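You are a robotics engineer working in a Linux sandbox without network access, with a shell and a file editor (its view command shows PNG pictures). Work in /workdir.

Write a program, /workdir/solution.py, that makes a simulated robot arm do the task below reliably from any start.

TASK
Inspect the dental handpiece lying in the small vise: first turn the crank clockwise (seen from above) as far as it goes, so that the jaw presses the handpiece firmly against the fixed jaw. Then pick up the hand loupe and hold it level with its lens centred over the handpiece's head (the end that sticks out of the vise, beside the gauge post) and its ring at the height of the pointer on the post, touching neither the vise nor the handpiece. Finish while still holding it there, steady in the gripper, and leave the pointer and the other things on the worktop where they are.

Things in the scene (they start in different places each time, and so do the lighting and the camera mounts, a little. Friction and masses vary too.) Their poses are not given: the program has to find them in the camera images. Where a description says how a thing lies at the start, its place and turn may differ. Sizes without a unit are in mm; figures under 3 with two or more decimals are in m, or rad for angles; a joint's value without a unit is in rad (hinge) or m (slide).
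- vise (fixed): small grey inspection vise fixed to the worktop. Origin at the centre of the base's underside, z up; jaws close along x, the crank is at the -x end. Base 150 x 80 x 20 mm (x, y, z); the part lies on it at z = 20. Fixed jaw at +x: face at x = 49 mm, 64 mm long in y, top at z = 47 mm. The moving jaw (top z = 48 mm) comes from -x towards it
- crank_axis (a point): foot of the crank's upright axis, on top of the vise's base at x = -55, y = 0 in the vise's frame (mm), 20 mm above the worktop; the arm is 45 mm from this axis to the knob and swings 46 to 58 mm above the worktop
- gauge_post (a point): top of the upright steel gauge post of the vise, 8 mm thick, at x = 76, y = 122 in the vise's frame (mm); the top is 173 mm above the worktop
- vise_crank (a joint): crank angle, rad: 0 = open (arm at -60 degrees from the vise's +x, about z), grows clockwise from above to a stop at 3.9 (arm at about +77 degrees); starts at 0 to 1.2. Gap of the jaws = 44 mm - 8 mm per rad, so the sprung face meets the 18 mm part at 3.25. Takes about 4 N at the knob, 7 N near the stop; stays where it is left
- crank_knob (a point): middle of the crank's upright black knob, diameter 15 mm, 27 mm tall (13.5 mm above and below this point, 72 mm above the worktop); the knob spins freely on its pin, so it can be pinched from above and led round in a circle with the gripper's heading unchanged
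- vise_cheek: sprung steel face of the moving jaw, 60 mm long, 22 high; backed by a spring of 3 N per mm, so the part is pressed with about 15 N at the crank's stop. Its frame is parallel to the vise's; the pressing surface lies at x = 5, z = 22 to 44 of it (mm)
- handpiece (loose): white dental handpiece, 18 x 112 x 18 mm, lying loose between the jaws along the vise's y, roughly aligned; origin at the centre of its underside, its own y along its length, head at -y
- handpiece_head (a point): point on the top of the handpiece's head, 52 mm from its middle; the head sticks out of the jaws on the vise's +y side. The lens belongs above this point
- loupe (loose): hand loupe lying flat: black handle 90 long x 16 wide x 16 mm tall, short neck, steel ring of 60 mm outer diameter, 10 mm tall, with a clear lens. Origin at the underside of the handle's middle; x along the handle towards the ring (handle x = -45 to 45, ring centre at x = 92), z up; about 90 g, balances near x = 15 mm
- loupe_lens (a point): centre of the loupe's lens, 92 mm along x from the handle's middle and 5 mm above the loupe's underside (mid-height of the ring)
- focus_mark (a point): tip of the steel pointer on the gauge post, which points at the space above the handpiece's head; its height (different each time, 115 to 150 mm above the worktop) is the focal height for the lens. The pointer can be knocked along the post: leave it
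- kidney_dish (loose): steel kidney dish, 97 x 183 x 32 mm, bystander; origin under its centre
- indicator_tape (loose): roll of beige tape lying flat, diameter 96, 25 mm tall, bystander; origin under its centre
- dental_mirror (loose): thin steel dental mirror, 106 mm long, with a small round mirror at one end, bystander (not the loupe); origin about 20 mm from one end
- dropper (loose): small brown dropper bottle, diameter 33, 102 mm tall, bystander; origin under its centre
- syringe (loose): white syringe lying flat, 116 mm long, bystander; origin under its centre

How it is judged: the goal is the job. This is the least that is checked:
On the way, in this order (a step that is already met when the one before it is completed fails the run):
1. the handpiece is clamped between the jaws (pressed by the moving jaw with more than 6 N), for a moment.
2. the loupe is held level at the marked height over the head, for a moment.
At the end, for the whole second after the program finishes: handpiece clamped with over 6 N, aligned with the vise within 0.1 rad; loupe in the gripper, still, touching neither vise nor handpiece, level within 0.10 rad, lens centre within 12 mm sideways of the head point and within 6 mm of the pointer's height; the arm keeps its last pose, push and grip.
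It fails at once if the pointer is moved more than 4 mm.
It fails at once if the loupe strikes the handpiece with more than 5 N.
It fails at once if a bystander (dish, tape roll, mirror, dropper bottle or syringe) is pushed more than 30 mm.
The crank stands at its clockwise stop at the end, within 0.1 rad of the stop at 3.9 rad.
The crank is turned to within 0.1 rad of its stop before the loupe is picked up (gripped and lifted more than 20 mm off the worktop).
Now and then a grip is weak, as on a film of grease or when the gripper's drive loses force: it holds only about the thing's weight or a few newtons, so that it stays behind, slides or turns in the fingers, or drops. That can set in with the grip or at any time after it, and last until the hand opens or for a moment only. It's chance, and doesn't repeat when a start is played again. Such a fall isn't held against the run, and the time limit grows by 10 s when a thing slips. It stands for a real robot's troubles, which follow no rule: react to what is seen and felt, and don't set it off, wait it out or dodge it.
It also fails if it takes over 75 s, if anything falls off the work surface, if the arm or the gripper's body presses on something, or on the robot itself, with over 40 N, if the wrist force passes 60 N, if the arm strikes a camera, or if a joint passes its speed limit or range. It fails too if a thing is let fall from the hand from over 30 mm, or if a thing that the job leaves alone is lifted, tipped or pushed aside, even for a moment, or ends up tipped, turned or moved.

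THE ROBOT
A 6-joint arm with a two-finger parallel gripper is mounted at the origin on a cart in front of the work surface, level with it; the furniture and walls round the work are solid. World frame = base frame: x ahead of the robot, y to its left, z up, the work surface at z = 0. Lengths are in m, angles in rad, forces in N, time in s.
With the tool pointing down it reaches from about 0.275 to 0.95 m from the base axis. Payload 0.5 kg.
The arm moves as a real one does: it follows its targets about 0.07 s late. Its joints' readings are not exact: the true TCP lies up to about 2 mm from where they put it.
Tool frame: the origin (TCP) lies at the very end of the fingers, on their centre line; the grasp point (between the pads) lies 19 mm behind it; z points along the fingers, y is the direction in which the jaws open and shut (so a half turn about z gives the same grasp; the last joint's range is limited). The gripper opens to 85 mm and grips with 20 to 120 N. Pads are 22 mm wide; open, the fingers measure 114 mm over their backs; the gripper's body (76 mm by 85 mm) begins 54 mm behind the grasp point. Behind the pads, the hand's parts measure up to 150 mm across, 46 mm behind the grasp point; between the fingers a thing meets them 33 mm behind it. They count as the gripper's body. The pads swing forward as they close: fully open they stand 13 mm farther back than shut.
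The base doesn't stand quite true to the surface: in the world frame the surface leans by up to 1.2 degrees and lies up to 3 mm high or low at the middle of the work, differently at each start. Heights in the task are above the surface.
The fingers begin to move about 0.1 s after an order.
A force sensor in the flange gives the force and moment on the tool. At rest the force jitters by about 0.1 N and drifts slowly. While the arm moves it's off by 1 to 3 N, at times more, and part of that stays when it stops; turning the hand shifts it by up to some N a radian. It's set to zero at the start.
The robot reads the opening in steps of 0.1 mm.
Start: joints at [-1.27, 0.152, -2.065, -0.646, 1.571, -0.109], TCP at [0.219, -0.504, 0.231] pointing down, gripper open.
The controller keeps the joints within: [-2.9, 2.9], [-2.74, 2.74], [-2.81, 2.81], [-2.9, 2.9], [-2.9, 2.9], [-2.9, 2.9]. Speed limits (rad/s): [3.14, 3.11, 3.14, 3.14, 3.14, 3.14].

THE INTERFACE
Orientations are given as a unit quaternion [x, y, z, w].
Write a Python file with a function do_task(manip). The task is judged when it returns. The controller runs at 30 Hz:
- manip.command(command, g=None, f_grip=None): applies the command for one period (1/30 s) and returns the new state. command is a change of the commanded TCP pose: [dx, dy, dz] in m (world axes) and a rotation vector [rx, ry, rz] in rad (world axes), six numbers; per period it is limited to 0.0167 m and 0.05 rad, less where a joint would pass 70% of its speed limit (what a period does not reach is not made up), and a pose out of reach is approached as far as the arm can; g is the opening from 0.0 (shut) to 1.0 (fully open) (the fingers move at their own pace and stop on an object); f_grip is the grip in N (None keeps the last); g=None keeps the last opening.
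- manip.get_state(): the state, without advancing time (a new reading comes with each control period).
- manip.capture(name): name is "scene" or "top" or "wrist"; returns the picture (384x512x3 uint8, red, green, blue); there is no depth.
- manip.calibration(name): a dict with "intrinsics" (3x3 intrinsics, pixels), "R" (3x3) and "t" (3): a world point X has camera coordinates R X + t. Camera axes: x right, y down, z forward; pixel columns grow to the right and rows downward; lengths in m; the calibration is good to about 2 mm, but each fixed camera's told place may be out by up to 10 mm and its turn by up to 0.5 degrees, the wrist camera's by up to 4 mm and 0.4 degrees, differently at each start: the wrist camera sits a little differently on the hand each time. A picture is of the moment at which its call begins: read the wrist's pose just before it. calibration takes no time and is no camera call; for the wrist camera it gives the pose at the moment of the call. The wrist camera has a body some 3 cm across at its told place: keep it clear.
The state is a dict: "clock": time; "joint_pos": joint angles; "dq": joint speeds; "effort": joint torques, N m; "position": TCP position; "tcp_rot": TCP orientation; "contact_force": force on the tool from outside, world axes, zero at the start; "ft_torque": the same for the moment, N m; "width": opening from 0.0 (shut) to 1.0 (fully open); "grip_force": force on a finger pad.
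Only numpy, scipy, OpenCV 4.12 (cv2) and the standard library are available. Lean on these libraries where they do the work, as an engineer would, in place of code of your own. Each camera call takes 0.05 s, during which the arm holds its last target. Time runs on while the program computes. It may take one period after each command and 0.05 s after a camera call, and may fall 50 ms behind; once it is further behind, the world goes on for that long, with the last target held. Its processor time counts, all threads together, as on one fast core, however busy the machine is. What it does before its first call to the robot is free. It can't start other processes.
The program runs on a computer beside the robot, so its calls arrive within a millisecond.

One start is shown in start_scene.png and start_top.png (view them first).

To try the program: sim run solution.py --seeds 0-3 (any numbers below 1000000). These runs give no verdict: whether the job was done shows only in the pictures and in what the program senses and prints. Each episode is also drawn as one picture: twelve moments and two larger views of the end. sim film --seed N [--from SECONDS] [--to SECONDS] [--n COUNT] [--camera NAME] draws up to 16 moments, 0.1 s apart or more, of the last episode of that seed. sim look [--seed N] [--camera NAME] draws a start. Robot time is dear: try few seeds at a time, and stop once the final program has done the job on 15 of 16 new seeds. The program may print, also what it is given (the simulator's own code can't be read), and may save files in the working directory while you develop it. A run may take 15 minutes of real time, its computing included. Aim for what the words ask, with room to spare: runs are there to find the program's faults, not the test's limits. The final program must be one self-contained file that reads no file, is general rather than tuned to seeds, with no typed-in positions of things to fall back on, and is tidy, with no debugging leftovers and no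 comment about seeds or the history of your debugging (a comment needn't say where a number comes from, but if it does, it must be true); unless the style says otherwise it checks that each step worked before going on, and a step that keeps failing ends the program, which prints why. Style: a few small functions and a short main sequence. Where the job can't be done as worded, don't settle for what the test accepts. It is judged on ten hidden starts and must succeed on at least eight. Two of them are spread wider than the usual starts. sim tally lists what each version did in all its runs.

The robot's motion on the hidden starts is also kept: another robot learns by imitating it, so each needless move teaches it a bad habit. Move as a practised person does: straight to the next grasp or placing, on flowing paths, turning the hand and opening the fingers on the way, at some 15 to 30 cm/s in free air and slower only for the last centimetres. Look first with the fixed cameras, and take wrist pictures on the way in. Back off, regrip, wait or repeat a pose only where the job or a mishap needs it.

View /workdir/start_scene.png

View /workdir/start_top.png

```bash
cd /workdir; ls -la; sim --help; sim run --help; sim look --help; sim film --help; nproc; python -c "import cv2,scipy;print(cv2.__version__)"
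```

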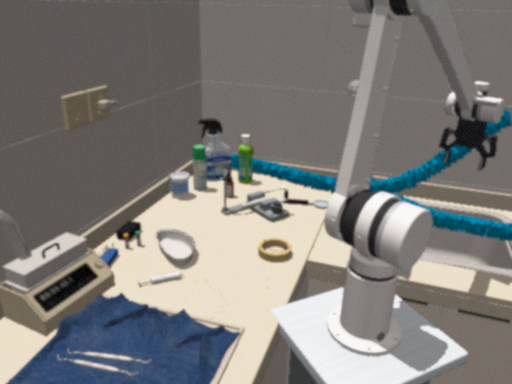

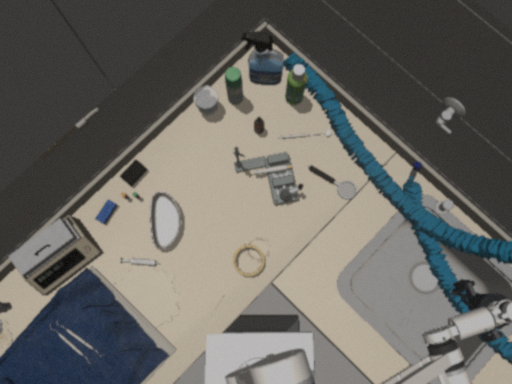

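```text
total 616
drwxr-xr-x  3 agent agent   4096 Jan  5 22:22 .
drwxr-xr-x 23 root  root    4096 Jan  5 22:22 ..
drwxr-xr-x  2 agent agent   4096 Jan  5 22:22 pics
-rw-r--r--  1 agent agent 299304 Jan  1  1970 start_scene.png
-rw-r--r--  1 agent agent 312709 Jan  1  1970 start_top.png
usage: sim [-h] {run,look,film,tally} ...

positional arguments:
  {run,look,film,tally}

options:
  -h, --help            show this help message and exit
usage: sim run [-h] [--seeds SEEDS] [--film] program

positional arguments:
  program

options:
  -h, --help     show this help message and exit
  --seeds SEEDS
  --film
usage: sim look [-h] [--seed SEED] [--camera CAMERA]

options:
  -h, --help       show this help message and exit
  --seed SEED
  --camera CAMERA
usage: sim film [-h] [--seed SEED] [--from START] [--to STOP] [--n N]
                [--camera CAMERA]

options:
  -h, --help       show this help message and exit
  --seed SEED
  --from START
  --to STOP
  --n N
  --camera CAMERA
4
4.12.0
```

```bash
cd /workdir; time sim look --seed 1; sim look --seed 1 --camera top; sim look --seed 1 --camera wrist; ls pics; sim tally
```

```text
picture: /workdir/pics/look_1.png
picture: /workdir/pics/look_2.png
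picture: /workdir/pics/look_3.png
look_1.png
look_2.png
look_3.png
no runs yet

real	0m3.486s
user	0m0.022s
sys	0m0.004s
```

View /workdir/pics/look_2.png

View /workdir/pics/look_3.png

```bash
cd /workdir; python -c "
import cv2
for i in (1,2,3): print(cv2.imread(f'pics/look_{i}.png').shape)"
```

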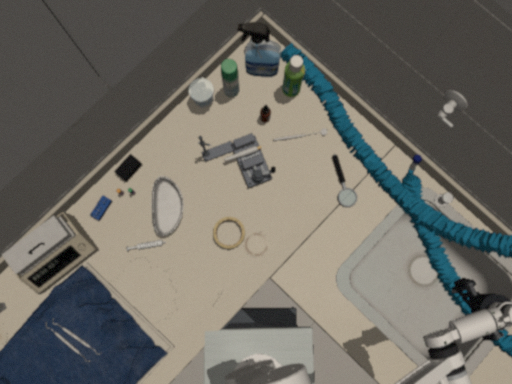

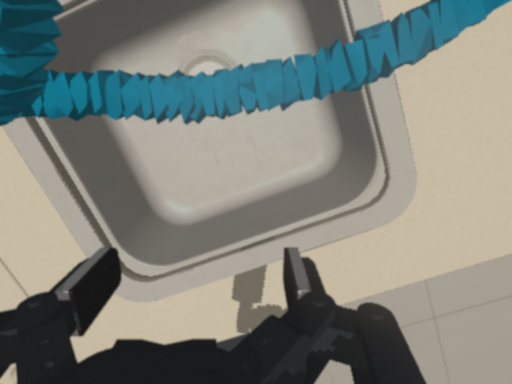

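```text
(384, 512, 3)
(384, 512, 3)
(384, 512, 3)
```

```bash
cd /workdir; mkdir -p d; cat > cap.py <<'E'
import numpy as np, cv2, pickle, time
def do_task(m):
    out={'s':m.get_state()}
    for n in ('scene','top','wrist'):
        out[n]=(m.calibration(n), m.capture(n))
        print(n,out[n][0], -np.array(out[n][0]['R']).T@out[n][0]['t'])
    print(out['s'])
    pickle.dump(out,open('d/cap_%d.pkl'%(time.time()*1000),'wb'))
E
time sim run cap.py --seeds 0; ls d pics
for s in 2 3 4 5 6 7 8 9 10 11 12 13; do sim look --seed $s --camera top; done
```

```text
seed 0: ran (1.45 s)
  peaks (forces smoothed over 0.04 s; joint_speed as a share of its limit): {'wrist_N': 0.09, 'joint_speed': 0.0}
  printed:
    scene {'intrinsics': array([[430.05623061,   0.        , 256.10600235],
           [  0.        , 430.05623061, 189.22292008],
           [  0.        ,   0.        ,   1.        ]]), 'R': array([[-0.4828002 , -0.87493515, -0.03731543],
           [-0.3455777 ,  0.22950048, -0.90989317],
           [ 0.80466143, -0.42640123, -0.41316095]]), 't': array([0.23960964, 0.28661652, 0.96293901])} [-0.56010802  0.55446265  0.66758035]
    top {'intrinsics': array([[465.86080508,   0.        , 255.24088785],
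           [  0.        , 465.86080508, 198.06297541],
           [  0.        ,   0.        ,   1.        ]]), 'R': array([[-0.00754142, -0.99991739, -0.0104085 ],
           [-0.98035629,  0.00944462, -0.19700846],
           [ 0.19709049,  0.00871832, -0.98034653]]), 't': array([0.02880493, 0.56024179, 1.33126881])} [0.28707337 0.01190485 1.41577696]
    wrist {'intrinsics': array([[281.47242369,   0.        , 253.16232196],
           [  0.        , 281.47242369, 190.82416426],
           [  0.        ,   0.        ,   1.        ]]), 'R': array([[-0.91707959, -0.39870114, -0.0015567 ],
           [-0.379532  ,  0.87177788,  0.30977216],
           [-0.12214942,  0.28467654, -0.95080954]]), 't': array([-0.02509656,  0.48166823,  0.55017824])} [ 0.22699692 -0.58653657  0.37386824]
    {'clock': 0.0, 'joint_pos': array([-1.27020561,  0.15213963, -2.06584941, -0.64534644,  1.57080302,
           -0.1092237 ]), 'dq': array([ 0.00096108, -0.00059102, -0.00163431, -0.00025636, -0.00113056,
            0.00018275]), 'effort': array([ -0.02029954, -16.07947422,  12.69443534,  -2.10712491,
            -0.0168035 ,   0.02518677]), 'position': array([ 0.21899589, -0.50396112,  0.23064389]), 'tcp_rot': array([ 8.36193134e-01, -5.48434308e-01, -7.10003529e-04, -5.89991804e-04]), 'contact_force': array([0., 0., 0.]), 'ft_torque': array([-5.33934054e-05, -7.51262272e-04,  4.54446361e-04]), 'grip_force': 0.0, 'width': 0.9995316159250586}
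1 run
d:
cap_1799187843454.pkl

pics:
look_1.png
look_2.png
look_3.png
picture: /workdir/pics/look_4.png
picture: /workdir/pics/look_5.png
picture: /workdir/pics/look_6.png
picture: /workdir/pics/look_7.png
picture: /workdir/pics/look_8.png
picture: /workdir/pics/look_9.png
picture: /workdir/pics/look_10.png
picture: /workdir/pics/look_11.png
picture: /workdir/pics/look_12.png
picture: /workdir/pics/look_13.png
picture: /workdir/pics/look_14.png
picture: /workdir/pics/look_15.png

real	0m3.440s
user	0m0.012s
sys	0m0.015s
```

```bash
cd /workdir; python -c "
import cv2,numpy as np
ims=[cv2.resize(cv2.imread(f'pics/look_{i}.png')[60:290,130:400],None,fx=2,fy=2,interpolation=cv2.INTER_CUBIC) for i in range(4,16)]
cv2.imwrite('d/m.png',np.vstack([np.hstack(ims[i:i+3]) for i in (0,3,6,9)]))
a=cv2.resize(cv2.imread('start_top.png')[120:220,220:370],None,fx=7,fy=7,interpolation=cv2.INTER_CUBIC)
b=cv2.resize(cv2.imread('start_scene.png')[150:250,200:350],None,fx=7,fy=7,interpolation=cv2.INTER_CUBIC)
cv2.imwrite('d/z.png',np.vstack([a,b]))
"
```

View /workdir/d/m.png

View /workdir/d/z.png

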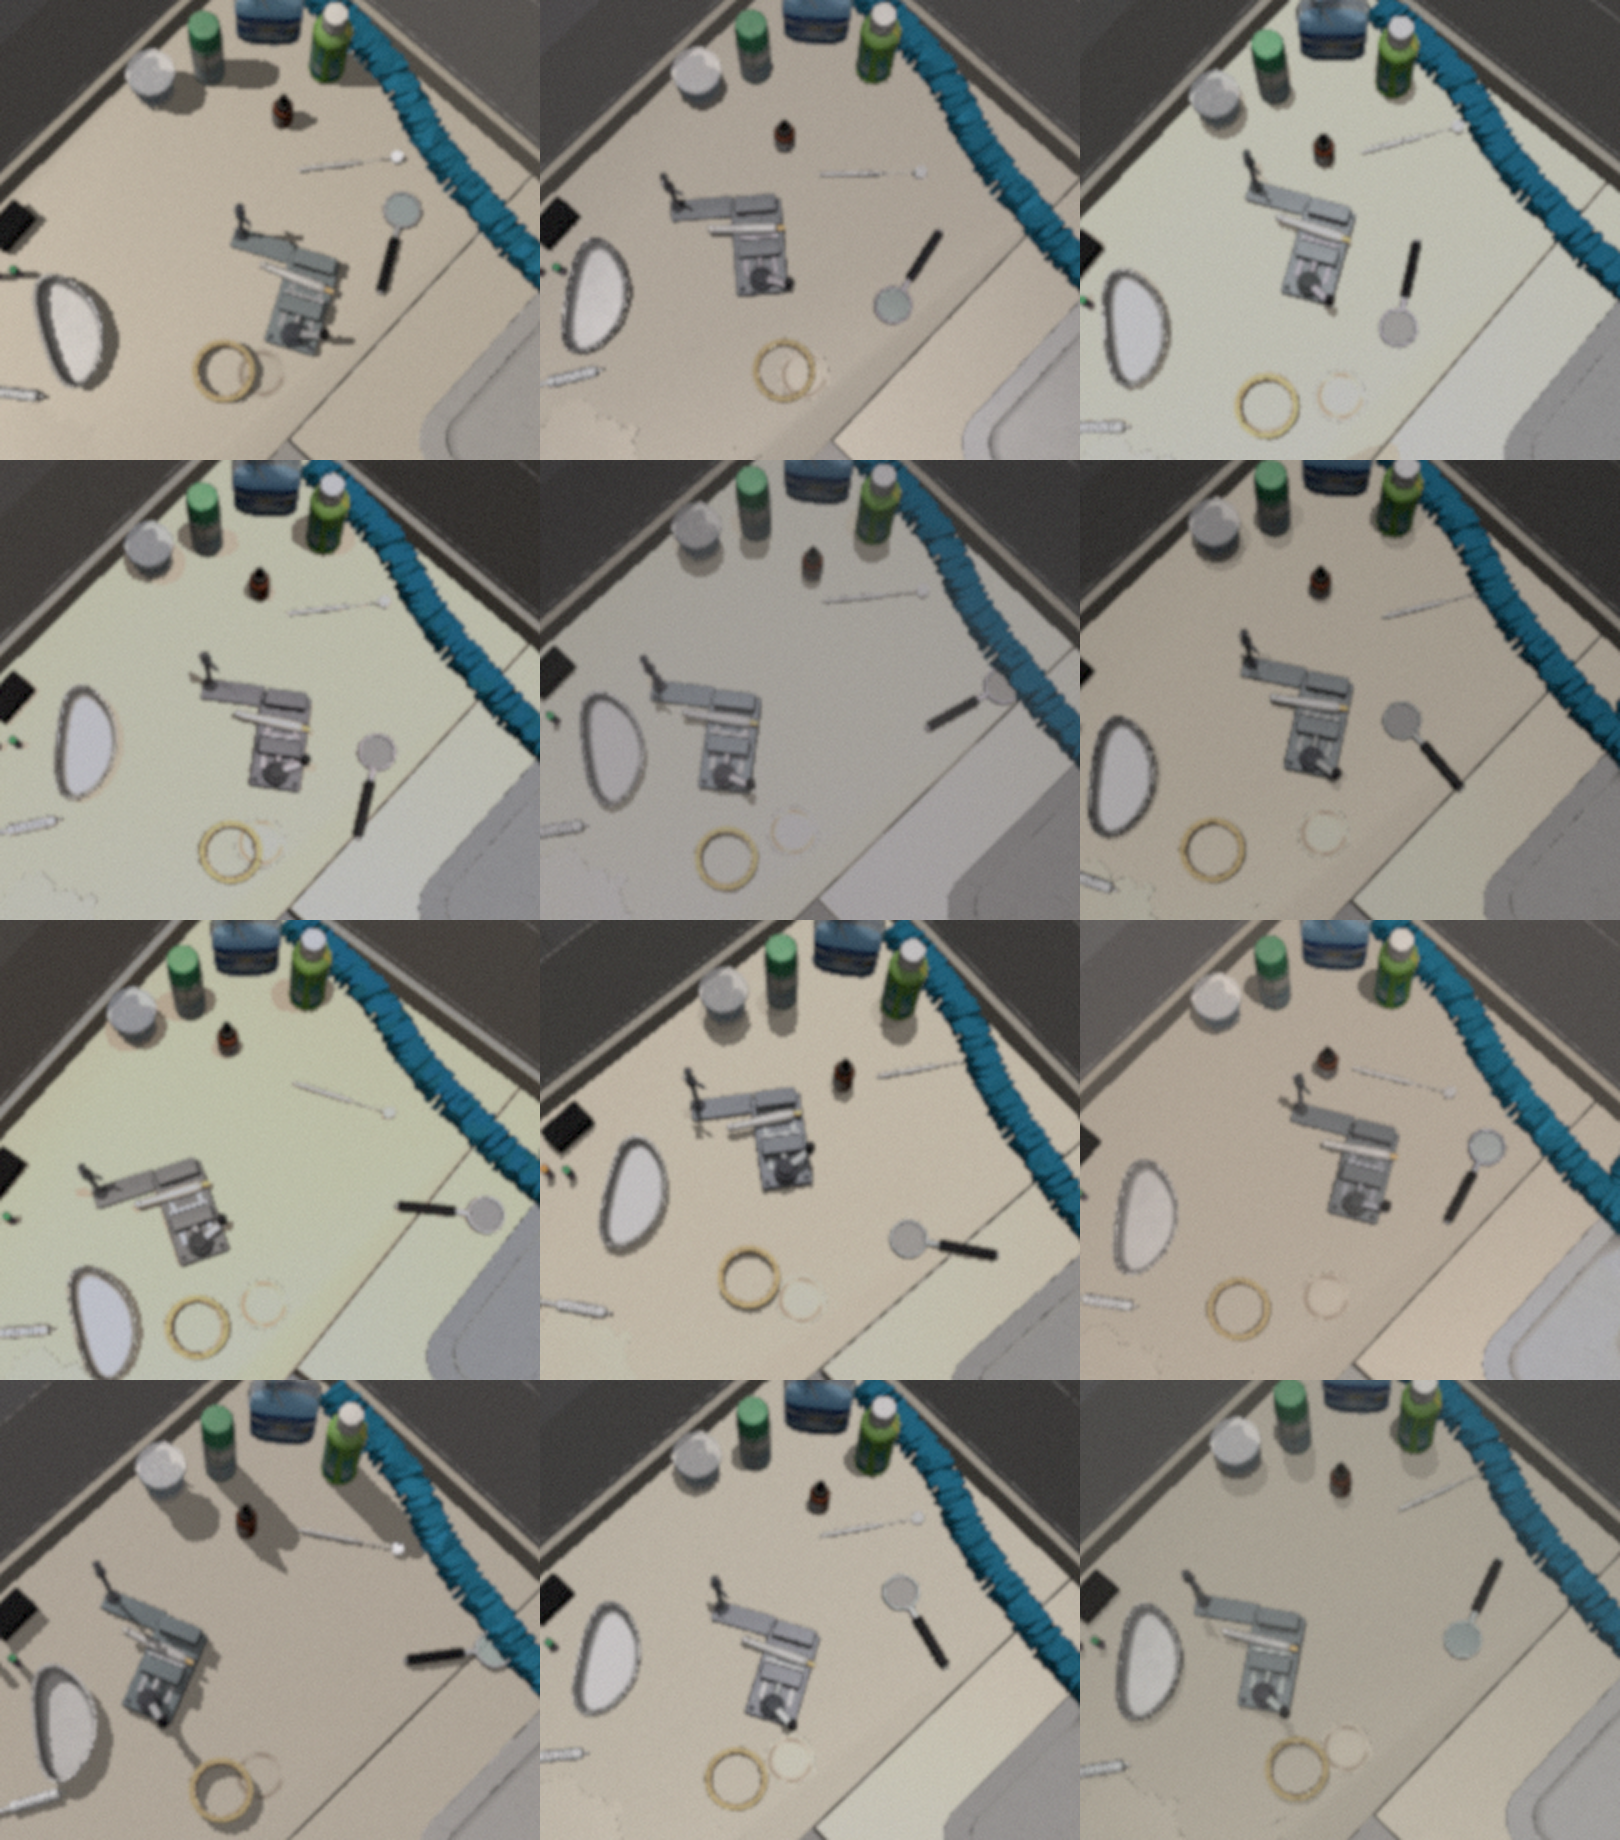

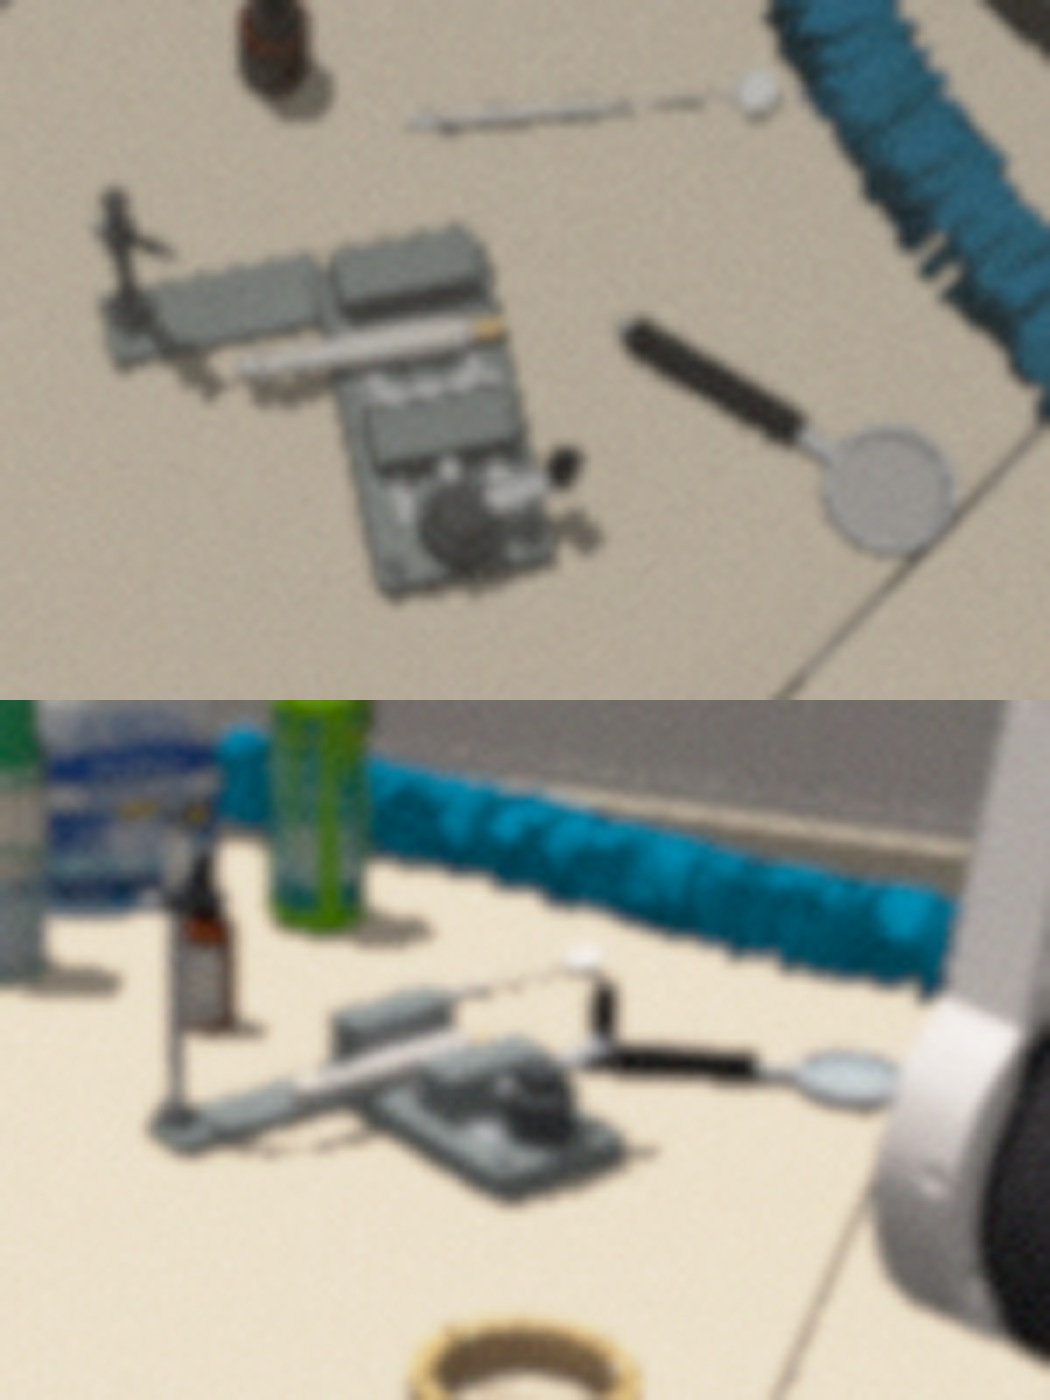

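```bash
cd /workdir; cat > h.py <<'E'
import pickle,glob,numpy as np,cv2
o=pickle.load(open(glob.glob('d/cap_*')[0],'rb'))
def proj(c,X):
    p=(X@c['R'].T+c['t'])@c['intrinsics'].T; return p[...,:2]/p[...,2:]
def back(c,uv,z):
    C=-c['R'].T@c['t']; d=c['R'].T@np.linalg.solve(c['intrinsics'],[*uv,1]); return C+d*(z-C[2])/d[2]
g=np.stack(np.meshgrid(np.arange(0,1.1,.01),np.arange(-.9,0,.01),np.arange(0,.6,.01),indexing='ij'),-1).reshape(-1,3)
ok=np.ones(len(g),bool)
for n in('scene','top'):
    c,im=o[n]; h=cv2.cvtColor(im,cv2.COLOR_RGB2HSV); m=(abs(h[...,0].astype(int)-98)<7)&(h[...,1]>110)
    p=proj(c,g).round().astype(int); i=(p[:,0]>=0)&(p[:,0]<512)&(p[:,1]>=0)&(p[:,1]<384)
    ok&=i; ok[i]&=m[p[i,1],p[i,0]]
G=g[ok]
for y in np.arange(-.8,-.1,.04):
    s=G[abs(G[:,1]-y)<.005]
    if len(s): print(round(y,2),s.min(0).round(2),s.max(0).round(2), np.unique(s[:,2].round(2)))
cv2.imwrite('d/z.png',cv2.resize(o['top'][1][...,::-1],None,fx=2,fy=2))
E
python h.py
```

View /workdir/d/z.png

```text
-0.68 [ 0.1  -0.68  0.  ] [ 0.11 -0.68  0.04] [0.   0.01 0.02 0.03 0.04]
-0.64 [ 0.13 -0.64  0.04] [ 0.41 -0.64  0.19] [0.04 0.12 0.13 0.14 0.15 0.16 0.17 0.18 0.19]
-0.6 [ 0.19 -0.6   0.  ] [ 0.44 -0.6   0.22] [0.   0.01 0.02 0.03 0.04 0.05 0.09 0.1  0.11 0.12 0.13 0.14 0.15 0.16
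 0.17 0.18 0.19 0.2  0.21 0.22]
-0.56 [ 0.23 -0.56  0.  ] [ 0.46 -0.56  0.19] [0.   0.01 0.02 0.03 0.04 0.05 0.07 0.08 0.09 0.1  0.11 0.12 0.13 0.14
 0.15 0.16 0.17 0.18 0.19]
-0.52 [ 0.14 -0.52  0.03] [ 0.5  -0.52  0.37] [0.03 0.04 0.05 0.06 0.07 0.08 0.09 0.1  0.11 0.12 0.13 0.14 0.15 0.16
 0.22 0.23 0.35 0.36 0.37]
-0.48 [ 0.21 -0.48  0.03] [ 0.53 -0.48  0.3 ] [0.03 0.04 0.05 0.06 0.07 0.08 0.09 0.1  0.11 0.12 0.13 0.14 0.15 0.16
 0.17 0.18 0.19 0.2  0.21 0.22 0.23 0.24 0.25 0.26 0.27 0.28 0.29 0.3 ]
-0.44 [ 0.45 -0.44  0.06] [ 0.49 -0.44  0.11] [0.06 0.07 0.08 0.09 0.11]
-0.36 [ 0.6  -0.36  0.  ] [ 0.7  -0.36  0.07] [0.   0.01 0.02 0.03 0.04 0.05 0.06 0.07]
-0.32 [ 0.63 -0.32  0.  ] [ 0.76 -0.32  0.07] [0.   0.01 0.02 0.03 0.04 0.05 0.06 0.07]
-0.28 [ 0.68 -0.28  0.  ] [ 0.84 -0.28  0.08] [0.   0.01 0.02 0.03 0.04 0.05 0.06 0.07 0.08]
-0.24 [ 0.75 -0.24  0.  ] [ 0.92 -0.24  0.08] [0.   0.01 0.02 0.03 0.04 0.05 0.06 0.07 0.08]
-0.2 [ 0.84 -0.2   0.01] [ 0.95 -0.2   0.08] [0.01 0.02 0.03 0.04 0.05 0.06 0.07 0.08]
-0.16 [ 1.02 -0.16  0.  ] [ 1.02 -0.16  0.  ] [0.]
-0.12 [ 0.97 -0.12  0.02] [ 1.01 -0.12  0.08] [0.02 0.03 0.04 0.05 0.06 0.07 0.08]
```

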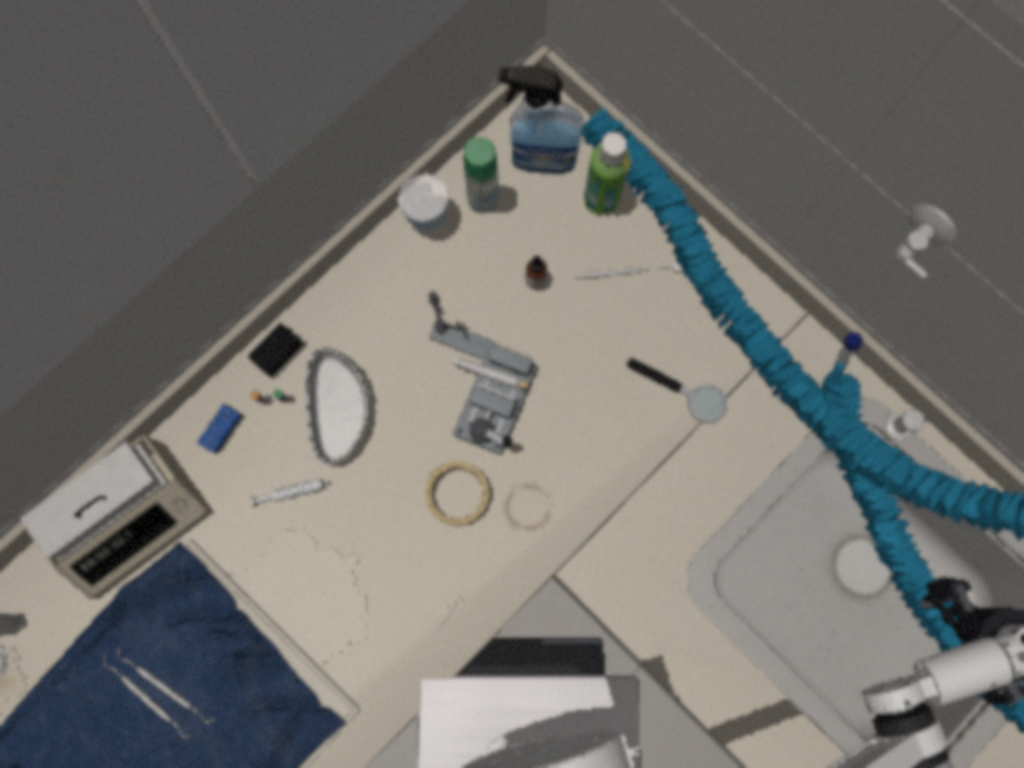

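```bash
cd /workdir; cat > ex.py <<'E'
import numpy as np, cv2, pickle, time
from scipy.spatial.transform import Rotation as Rot
def back(c,uv,z):
    C=-c['R'].T@c['t']; d=c['R'].T@np.linalg.solve(c['intrinsics'],[*uv,1]); return C+d*(z-C[2])/d[2]
def do_task(m):
    s=m.get_state(); P=[s['position'].copy(),Rot.from_quat(s['tcp_rot'])]
    V=[];L=[]
    def shot():
        V.append((m.get_state(),m.calibration('wrist'),m.capture('wrist')))
    def go(p,yaw,tilt=0,mid=False,g=None):
        R=Rot.from_euler('ZYX',[yaw,-tilt,np.pi]); p=np.array(p)
        rv=(R*P[1].inv()).as_rotvec(); d=p-P[0]
        n=int(30*max(np.linalg.norm(d)/.2,np.linalg.norm(rv)/.9,.6))
        u=np.linspace(0,1,n+1); u=np.diff(3*u**2-2*u**3); c=P[0].copy()
        for i,k in enumerate(u):
            c=c+d*k
            L.append((c,m.command(np.r_[d*k,rv*k],g)))
            if mid and i in(n//2,3*n//4): shot()
        for i in range(6): L.append((c,m.command(np.zeros(6))))
        P[:]=p,R; shot(); s=V[-1][0]; print(len(V)-1,(s['position']-p).round(4),s['joint_pos'].round(2),s['contact_force'].round(1))
    c=m.calibration('top'); v=back(c,(248,199),.02); l=back(c,(331,189),.01); v[2]=l[2]=0; print(v,l)
    go(l+[0,0,.15],-1.2,mid=True)
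    go(l+[0,0,.06],-2.05)
    go(l+[0,0.02,.21],-1.5)
    go(v+[-.06,0,.21],-.8)
    go(v+[-.07,-.02,.13],-.35)
    go(v+[-.06,.08,.2],-.35,.6,g=.5)
    go(v+[-.03,.04,.2],1.0)
    go(v+[.06,.05,.21],1.0,g=.19)
    go(v+[.06,.05,.21],2.6)
    pickle.dump((V,L),open('d/ex0.pkl','wb'))
E
sim run ex.py --seeds 0; python -c "
import pickle,cv2,numpy as np
V,L=pickle.load(open('d/ex0.pkl','rb'))
ims=[v[2][...,::-1] for v in V]; ims+=[ims[0]*0]
cv2.imwrite('d/m.png',np.vstack([np.hstack(ims[i:i+3]) for i in (0,3,6,9)]))"
```

View /workdir/d/m.png

```text
seed 0: ran (14.18 s)
  peaks (forces smoothed over 0.04 s; joint_speed as a share of its limit): {'wrist_N': 2.39, 'joint_speed': 0.5}
  printed:
    [0.56497563 0.04646411 0.        ] [ 0.59595737 -0.20951398  0.        ]
    2 [ 0.0003 -0.0003  0.0006] [-0.43  0.44 -1.92 -0.79  1.57  0.77] [ 0.3 -0.  -0.6]
    3 [ 0.0015 -0.0009  0.0012] [-0.43  0.61 -1.95 -0.99  1.57  1.62] [ 5.8 -4.4 -0.3]
    4 [-0.0014 -0.0005 -0.0007] [-0.4   0.33 -1.89 -0.65  1.57  1.1 ] [ 2.3 -1.1 -0.5]
    5 [0.0002 0.0001 0.0009] [-0.03  0.1  -2.19 -0.72  1.57  0.77] [-2.7 -0.2 -0.3]
    6 [-0.0003  0.0007  0.001 ] [-0.07  0.25 -2.3  -0.98  1.57  0.28] [-6.9 -0.6  0. ]
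    7 [ 0.001  -0.0013  0.0016] [ 0.26  0.29 -2.44 -1.68  1.24  0.52] [-5.1 -1.8 -3.9]
    8 [-0.0012  0.0004  0.0001] [ 0.05  0.19 -2.12 -0.74  1.57 -0.95] [-10.2 -11.9  -0. ]
    9 [ 0.0015 -0.0023 -0.0004] [ 0.05  0.35 -1.87 -0.65  1.57 -0.94] [ -9.9 -11.9   0.2]
    10 [ 0.0004 -0.0007  0.0004] [ 0.06  0.35 -1.87 -0.64  1.57 -2.54] [  2.1 -15.6  -0.2]
seed 0 drawn, picture: /workdir/pics/film_2_0.png
1 run
```

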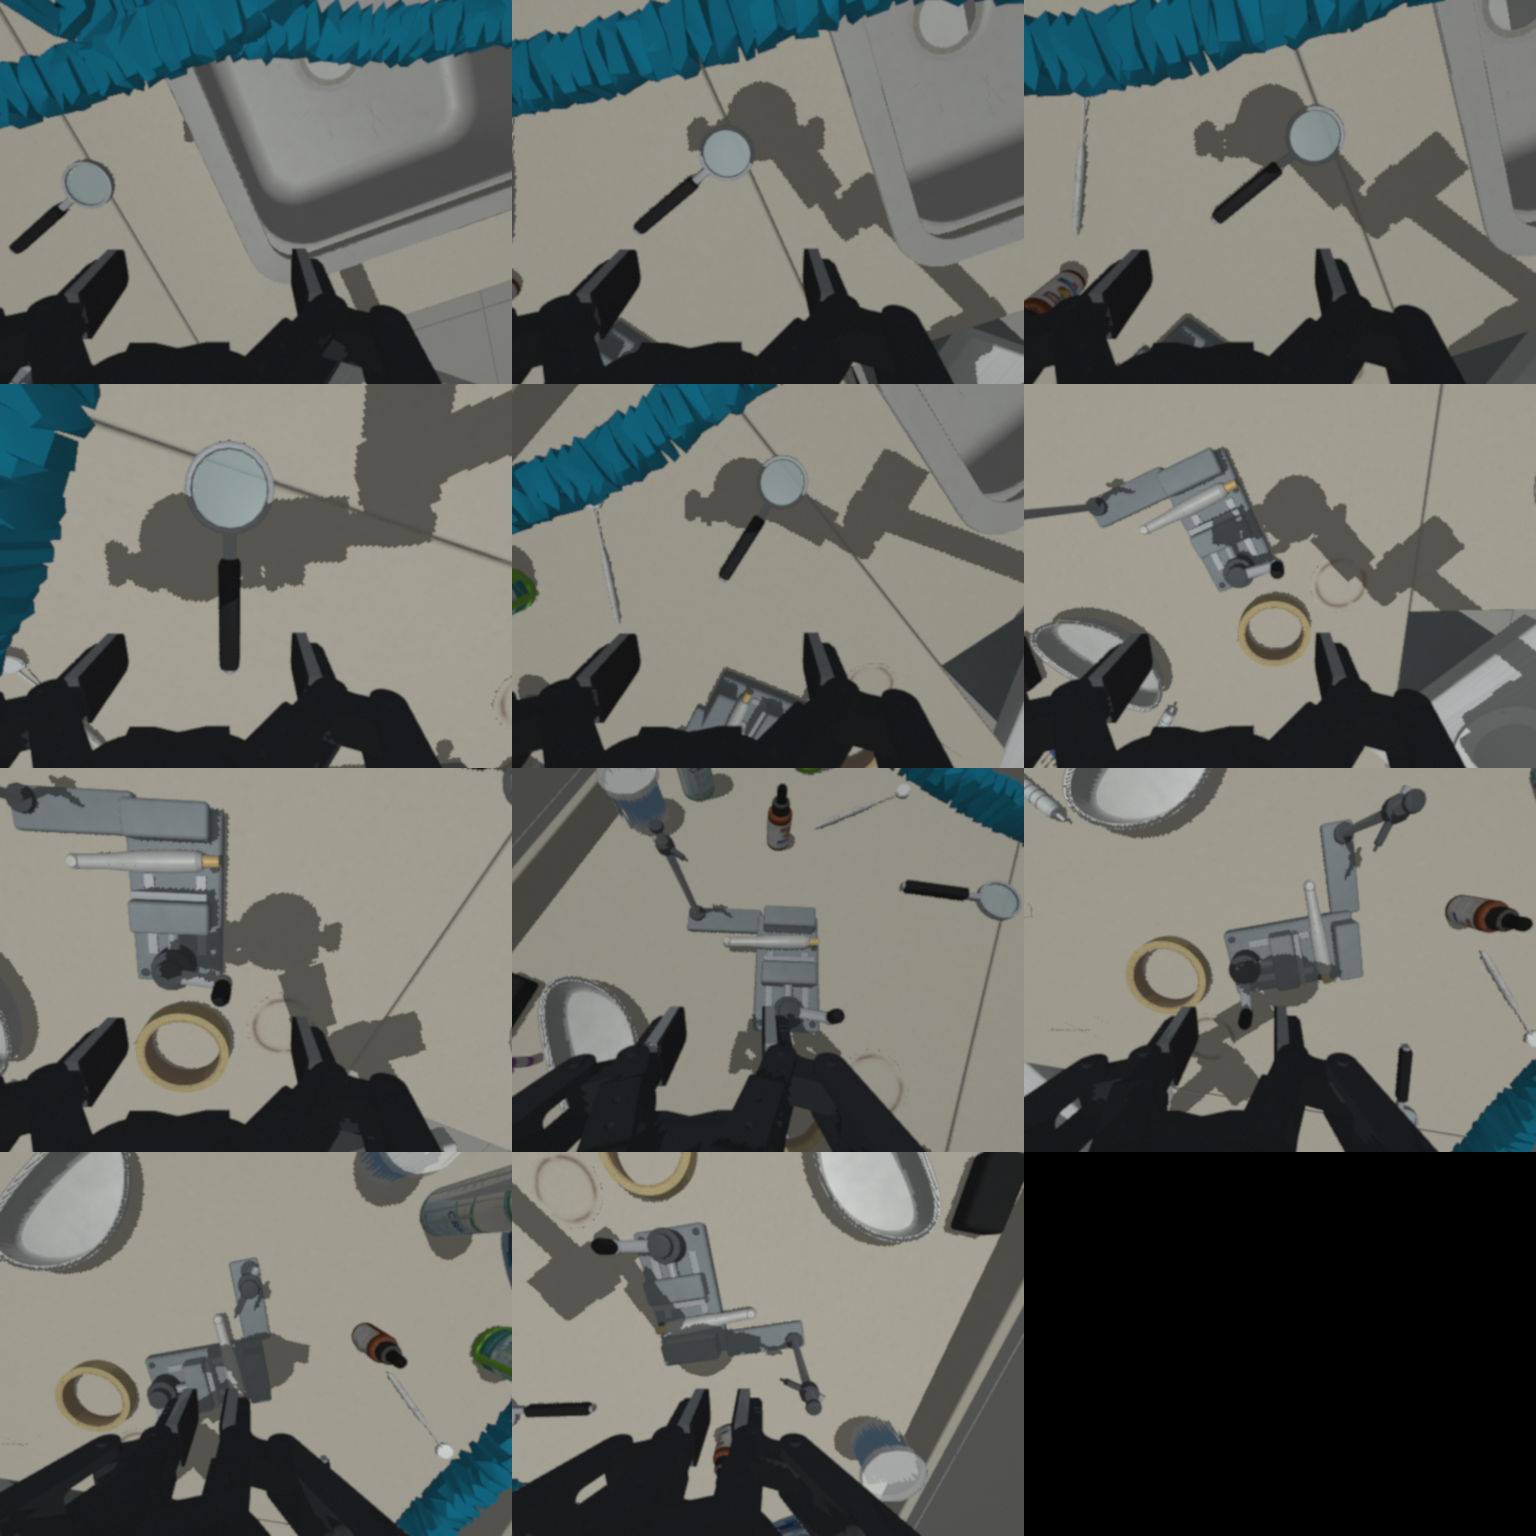

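```bash
cd /workdir; python -c "
import pickle,cv2,numpy as np
V,L=pickle.load(open('d/ex0.pkl','rb'))
def z(i,x,y,w=260,h=260): return cv2.resize(V[i][2][y:y+h,x:x+w,::-1],None,fx=3.5,fy=3.5,interpolation=cv2.INTER_CUBIC)
cv2.imwrite('d/m.png',np.clip(1.3*np.vstack([np.hstack([z(6,0,0),z(7,100,30)]),np.hstack([z(8,170,5),z(10,70,30)])]),0,255))"
```

View /workdir/d/m.png

```text
[ WARN:0@0.126] global loadsave.cpp:1063 imwrite_ Unsupported depth image for selected encoder is fallbacked to CV_8U.
```

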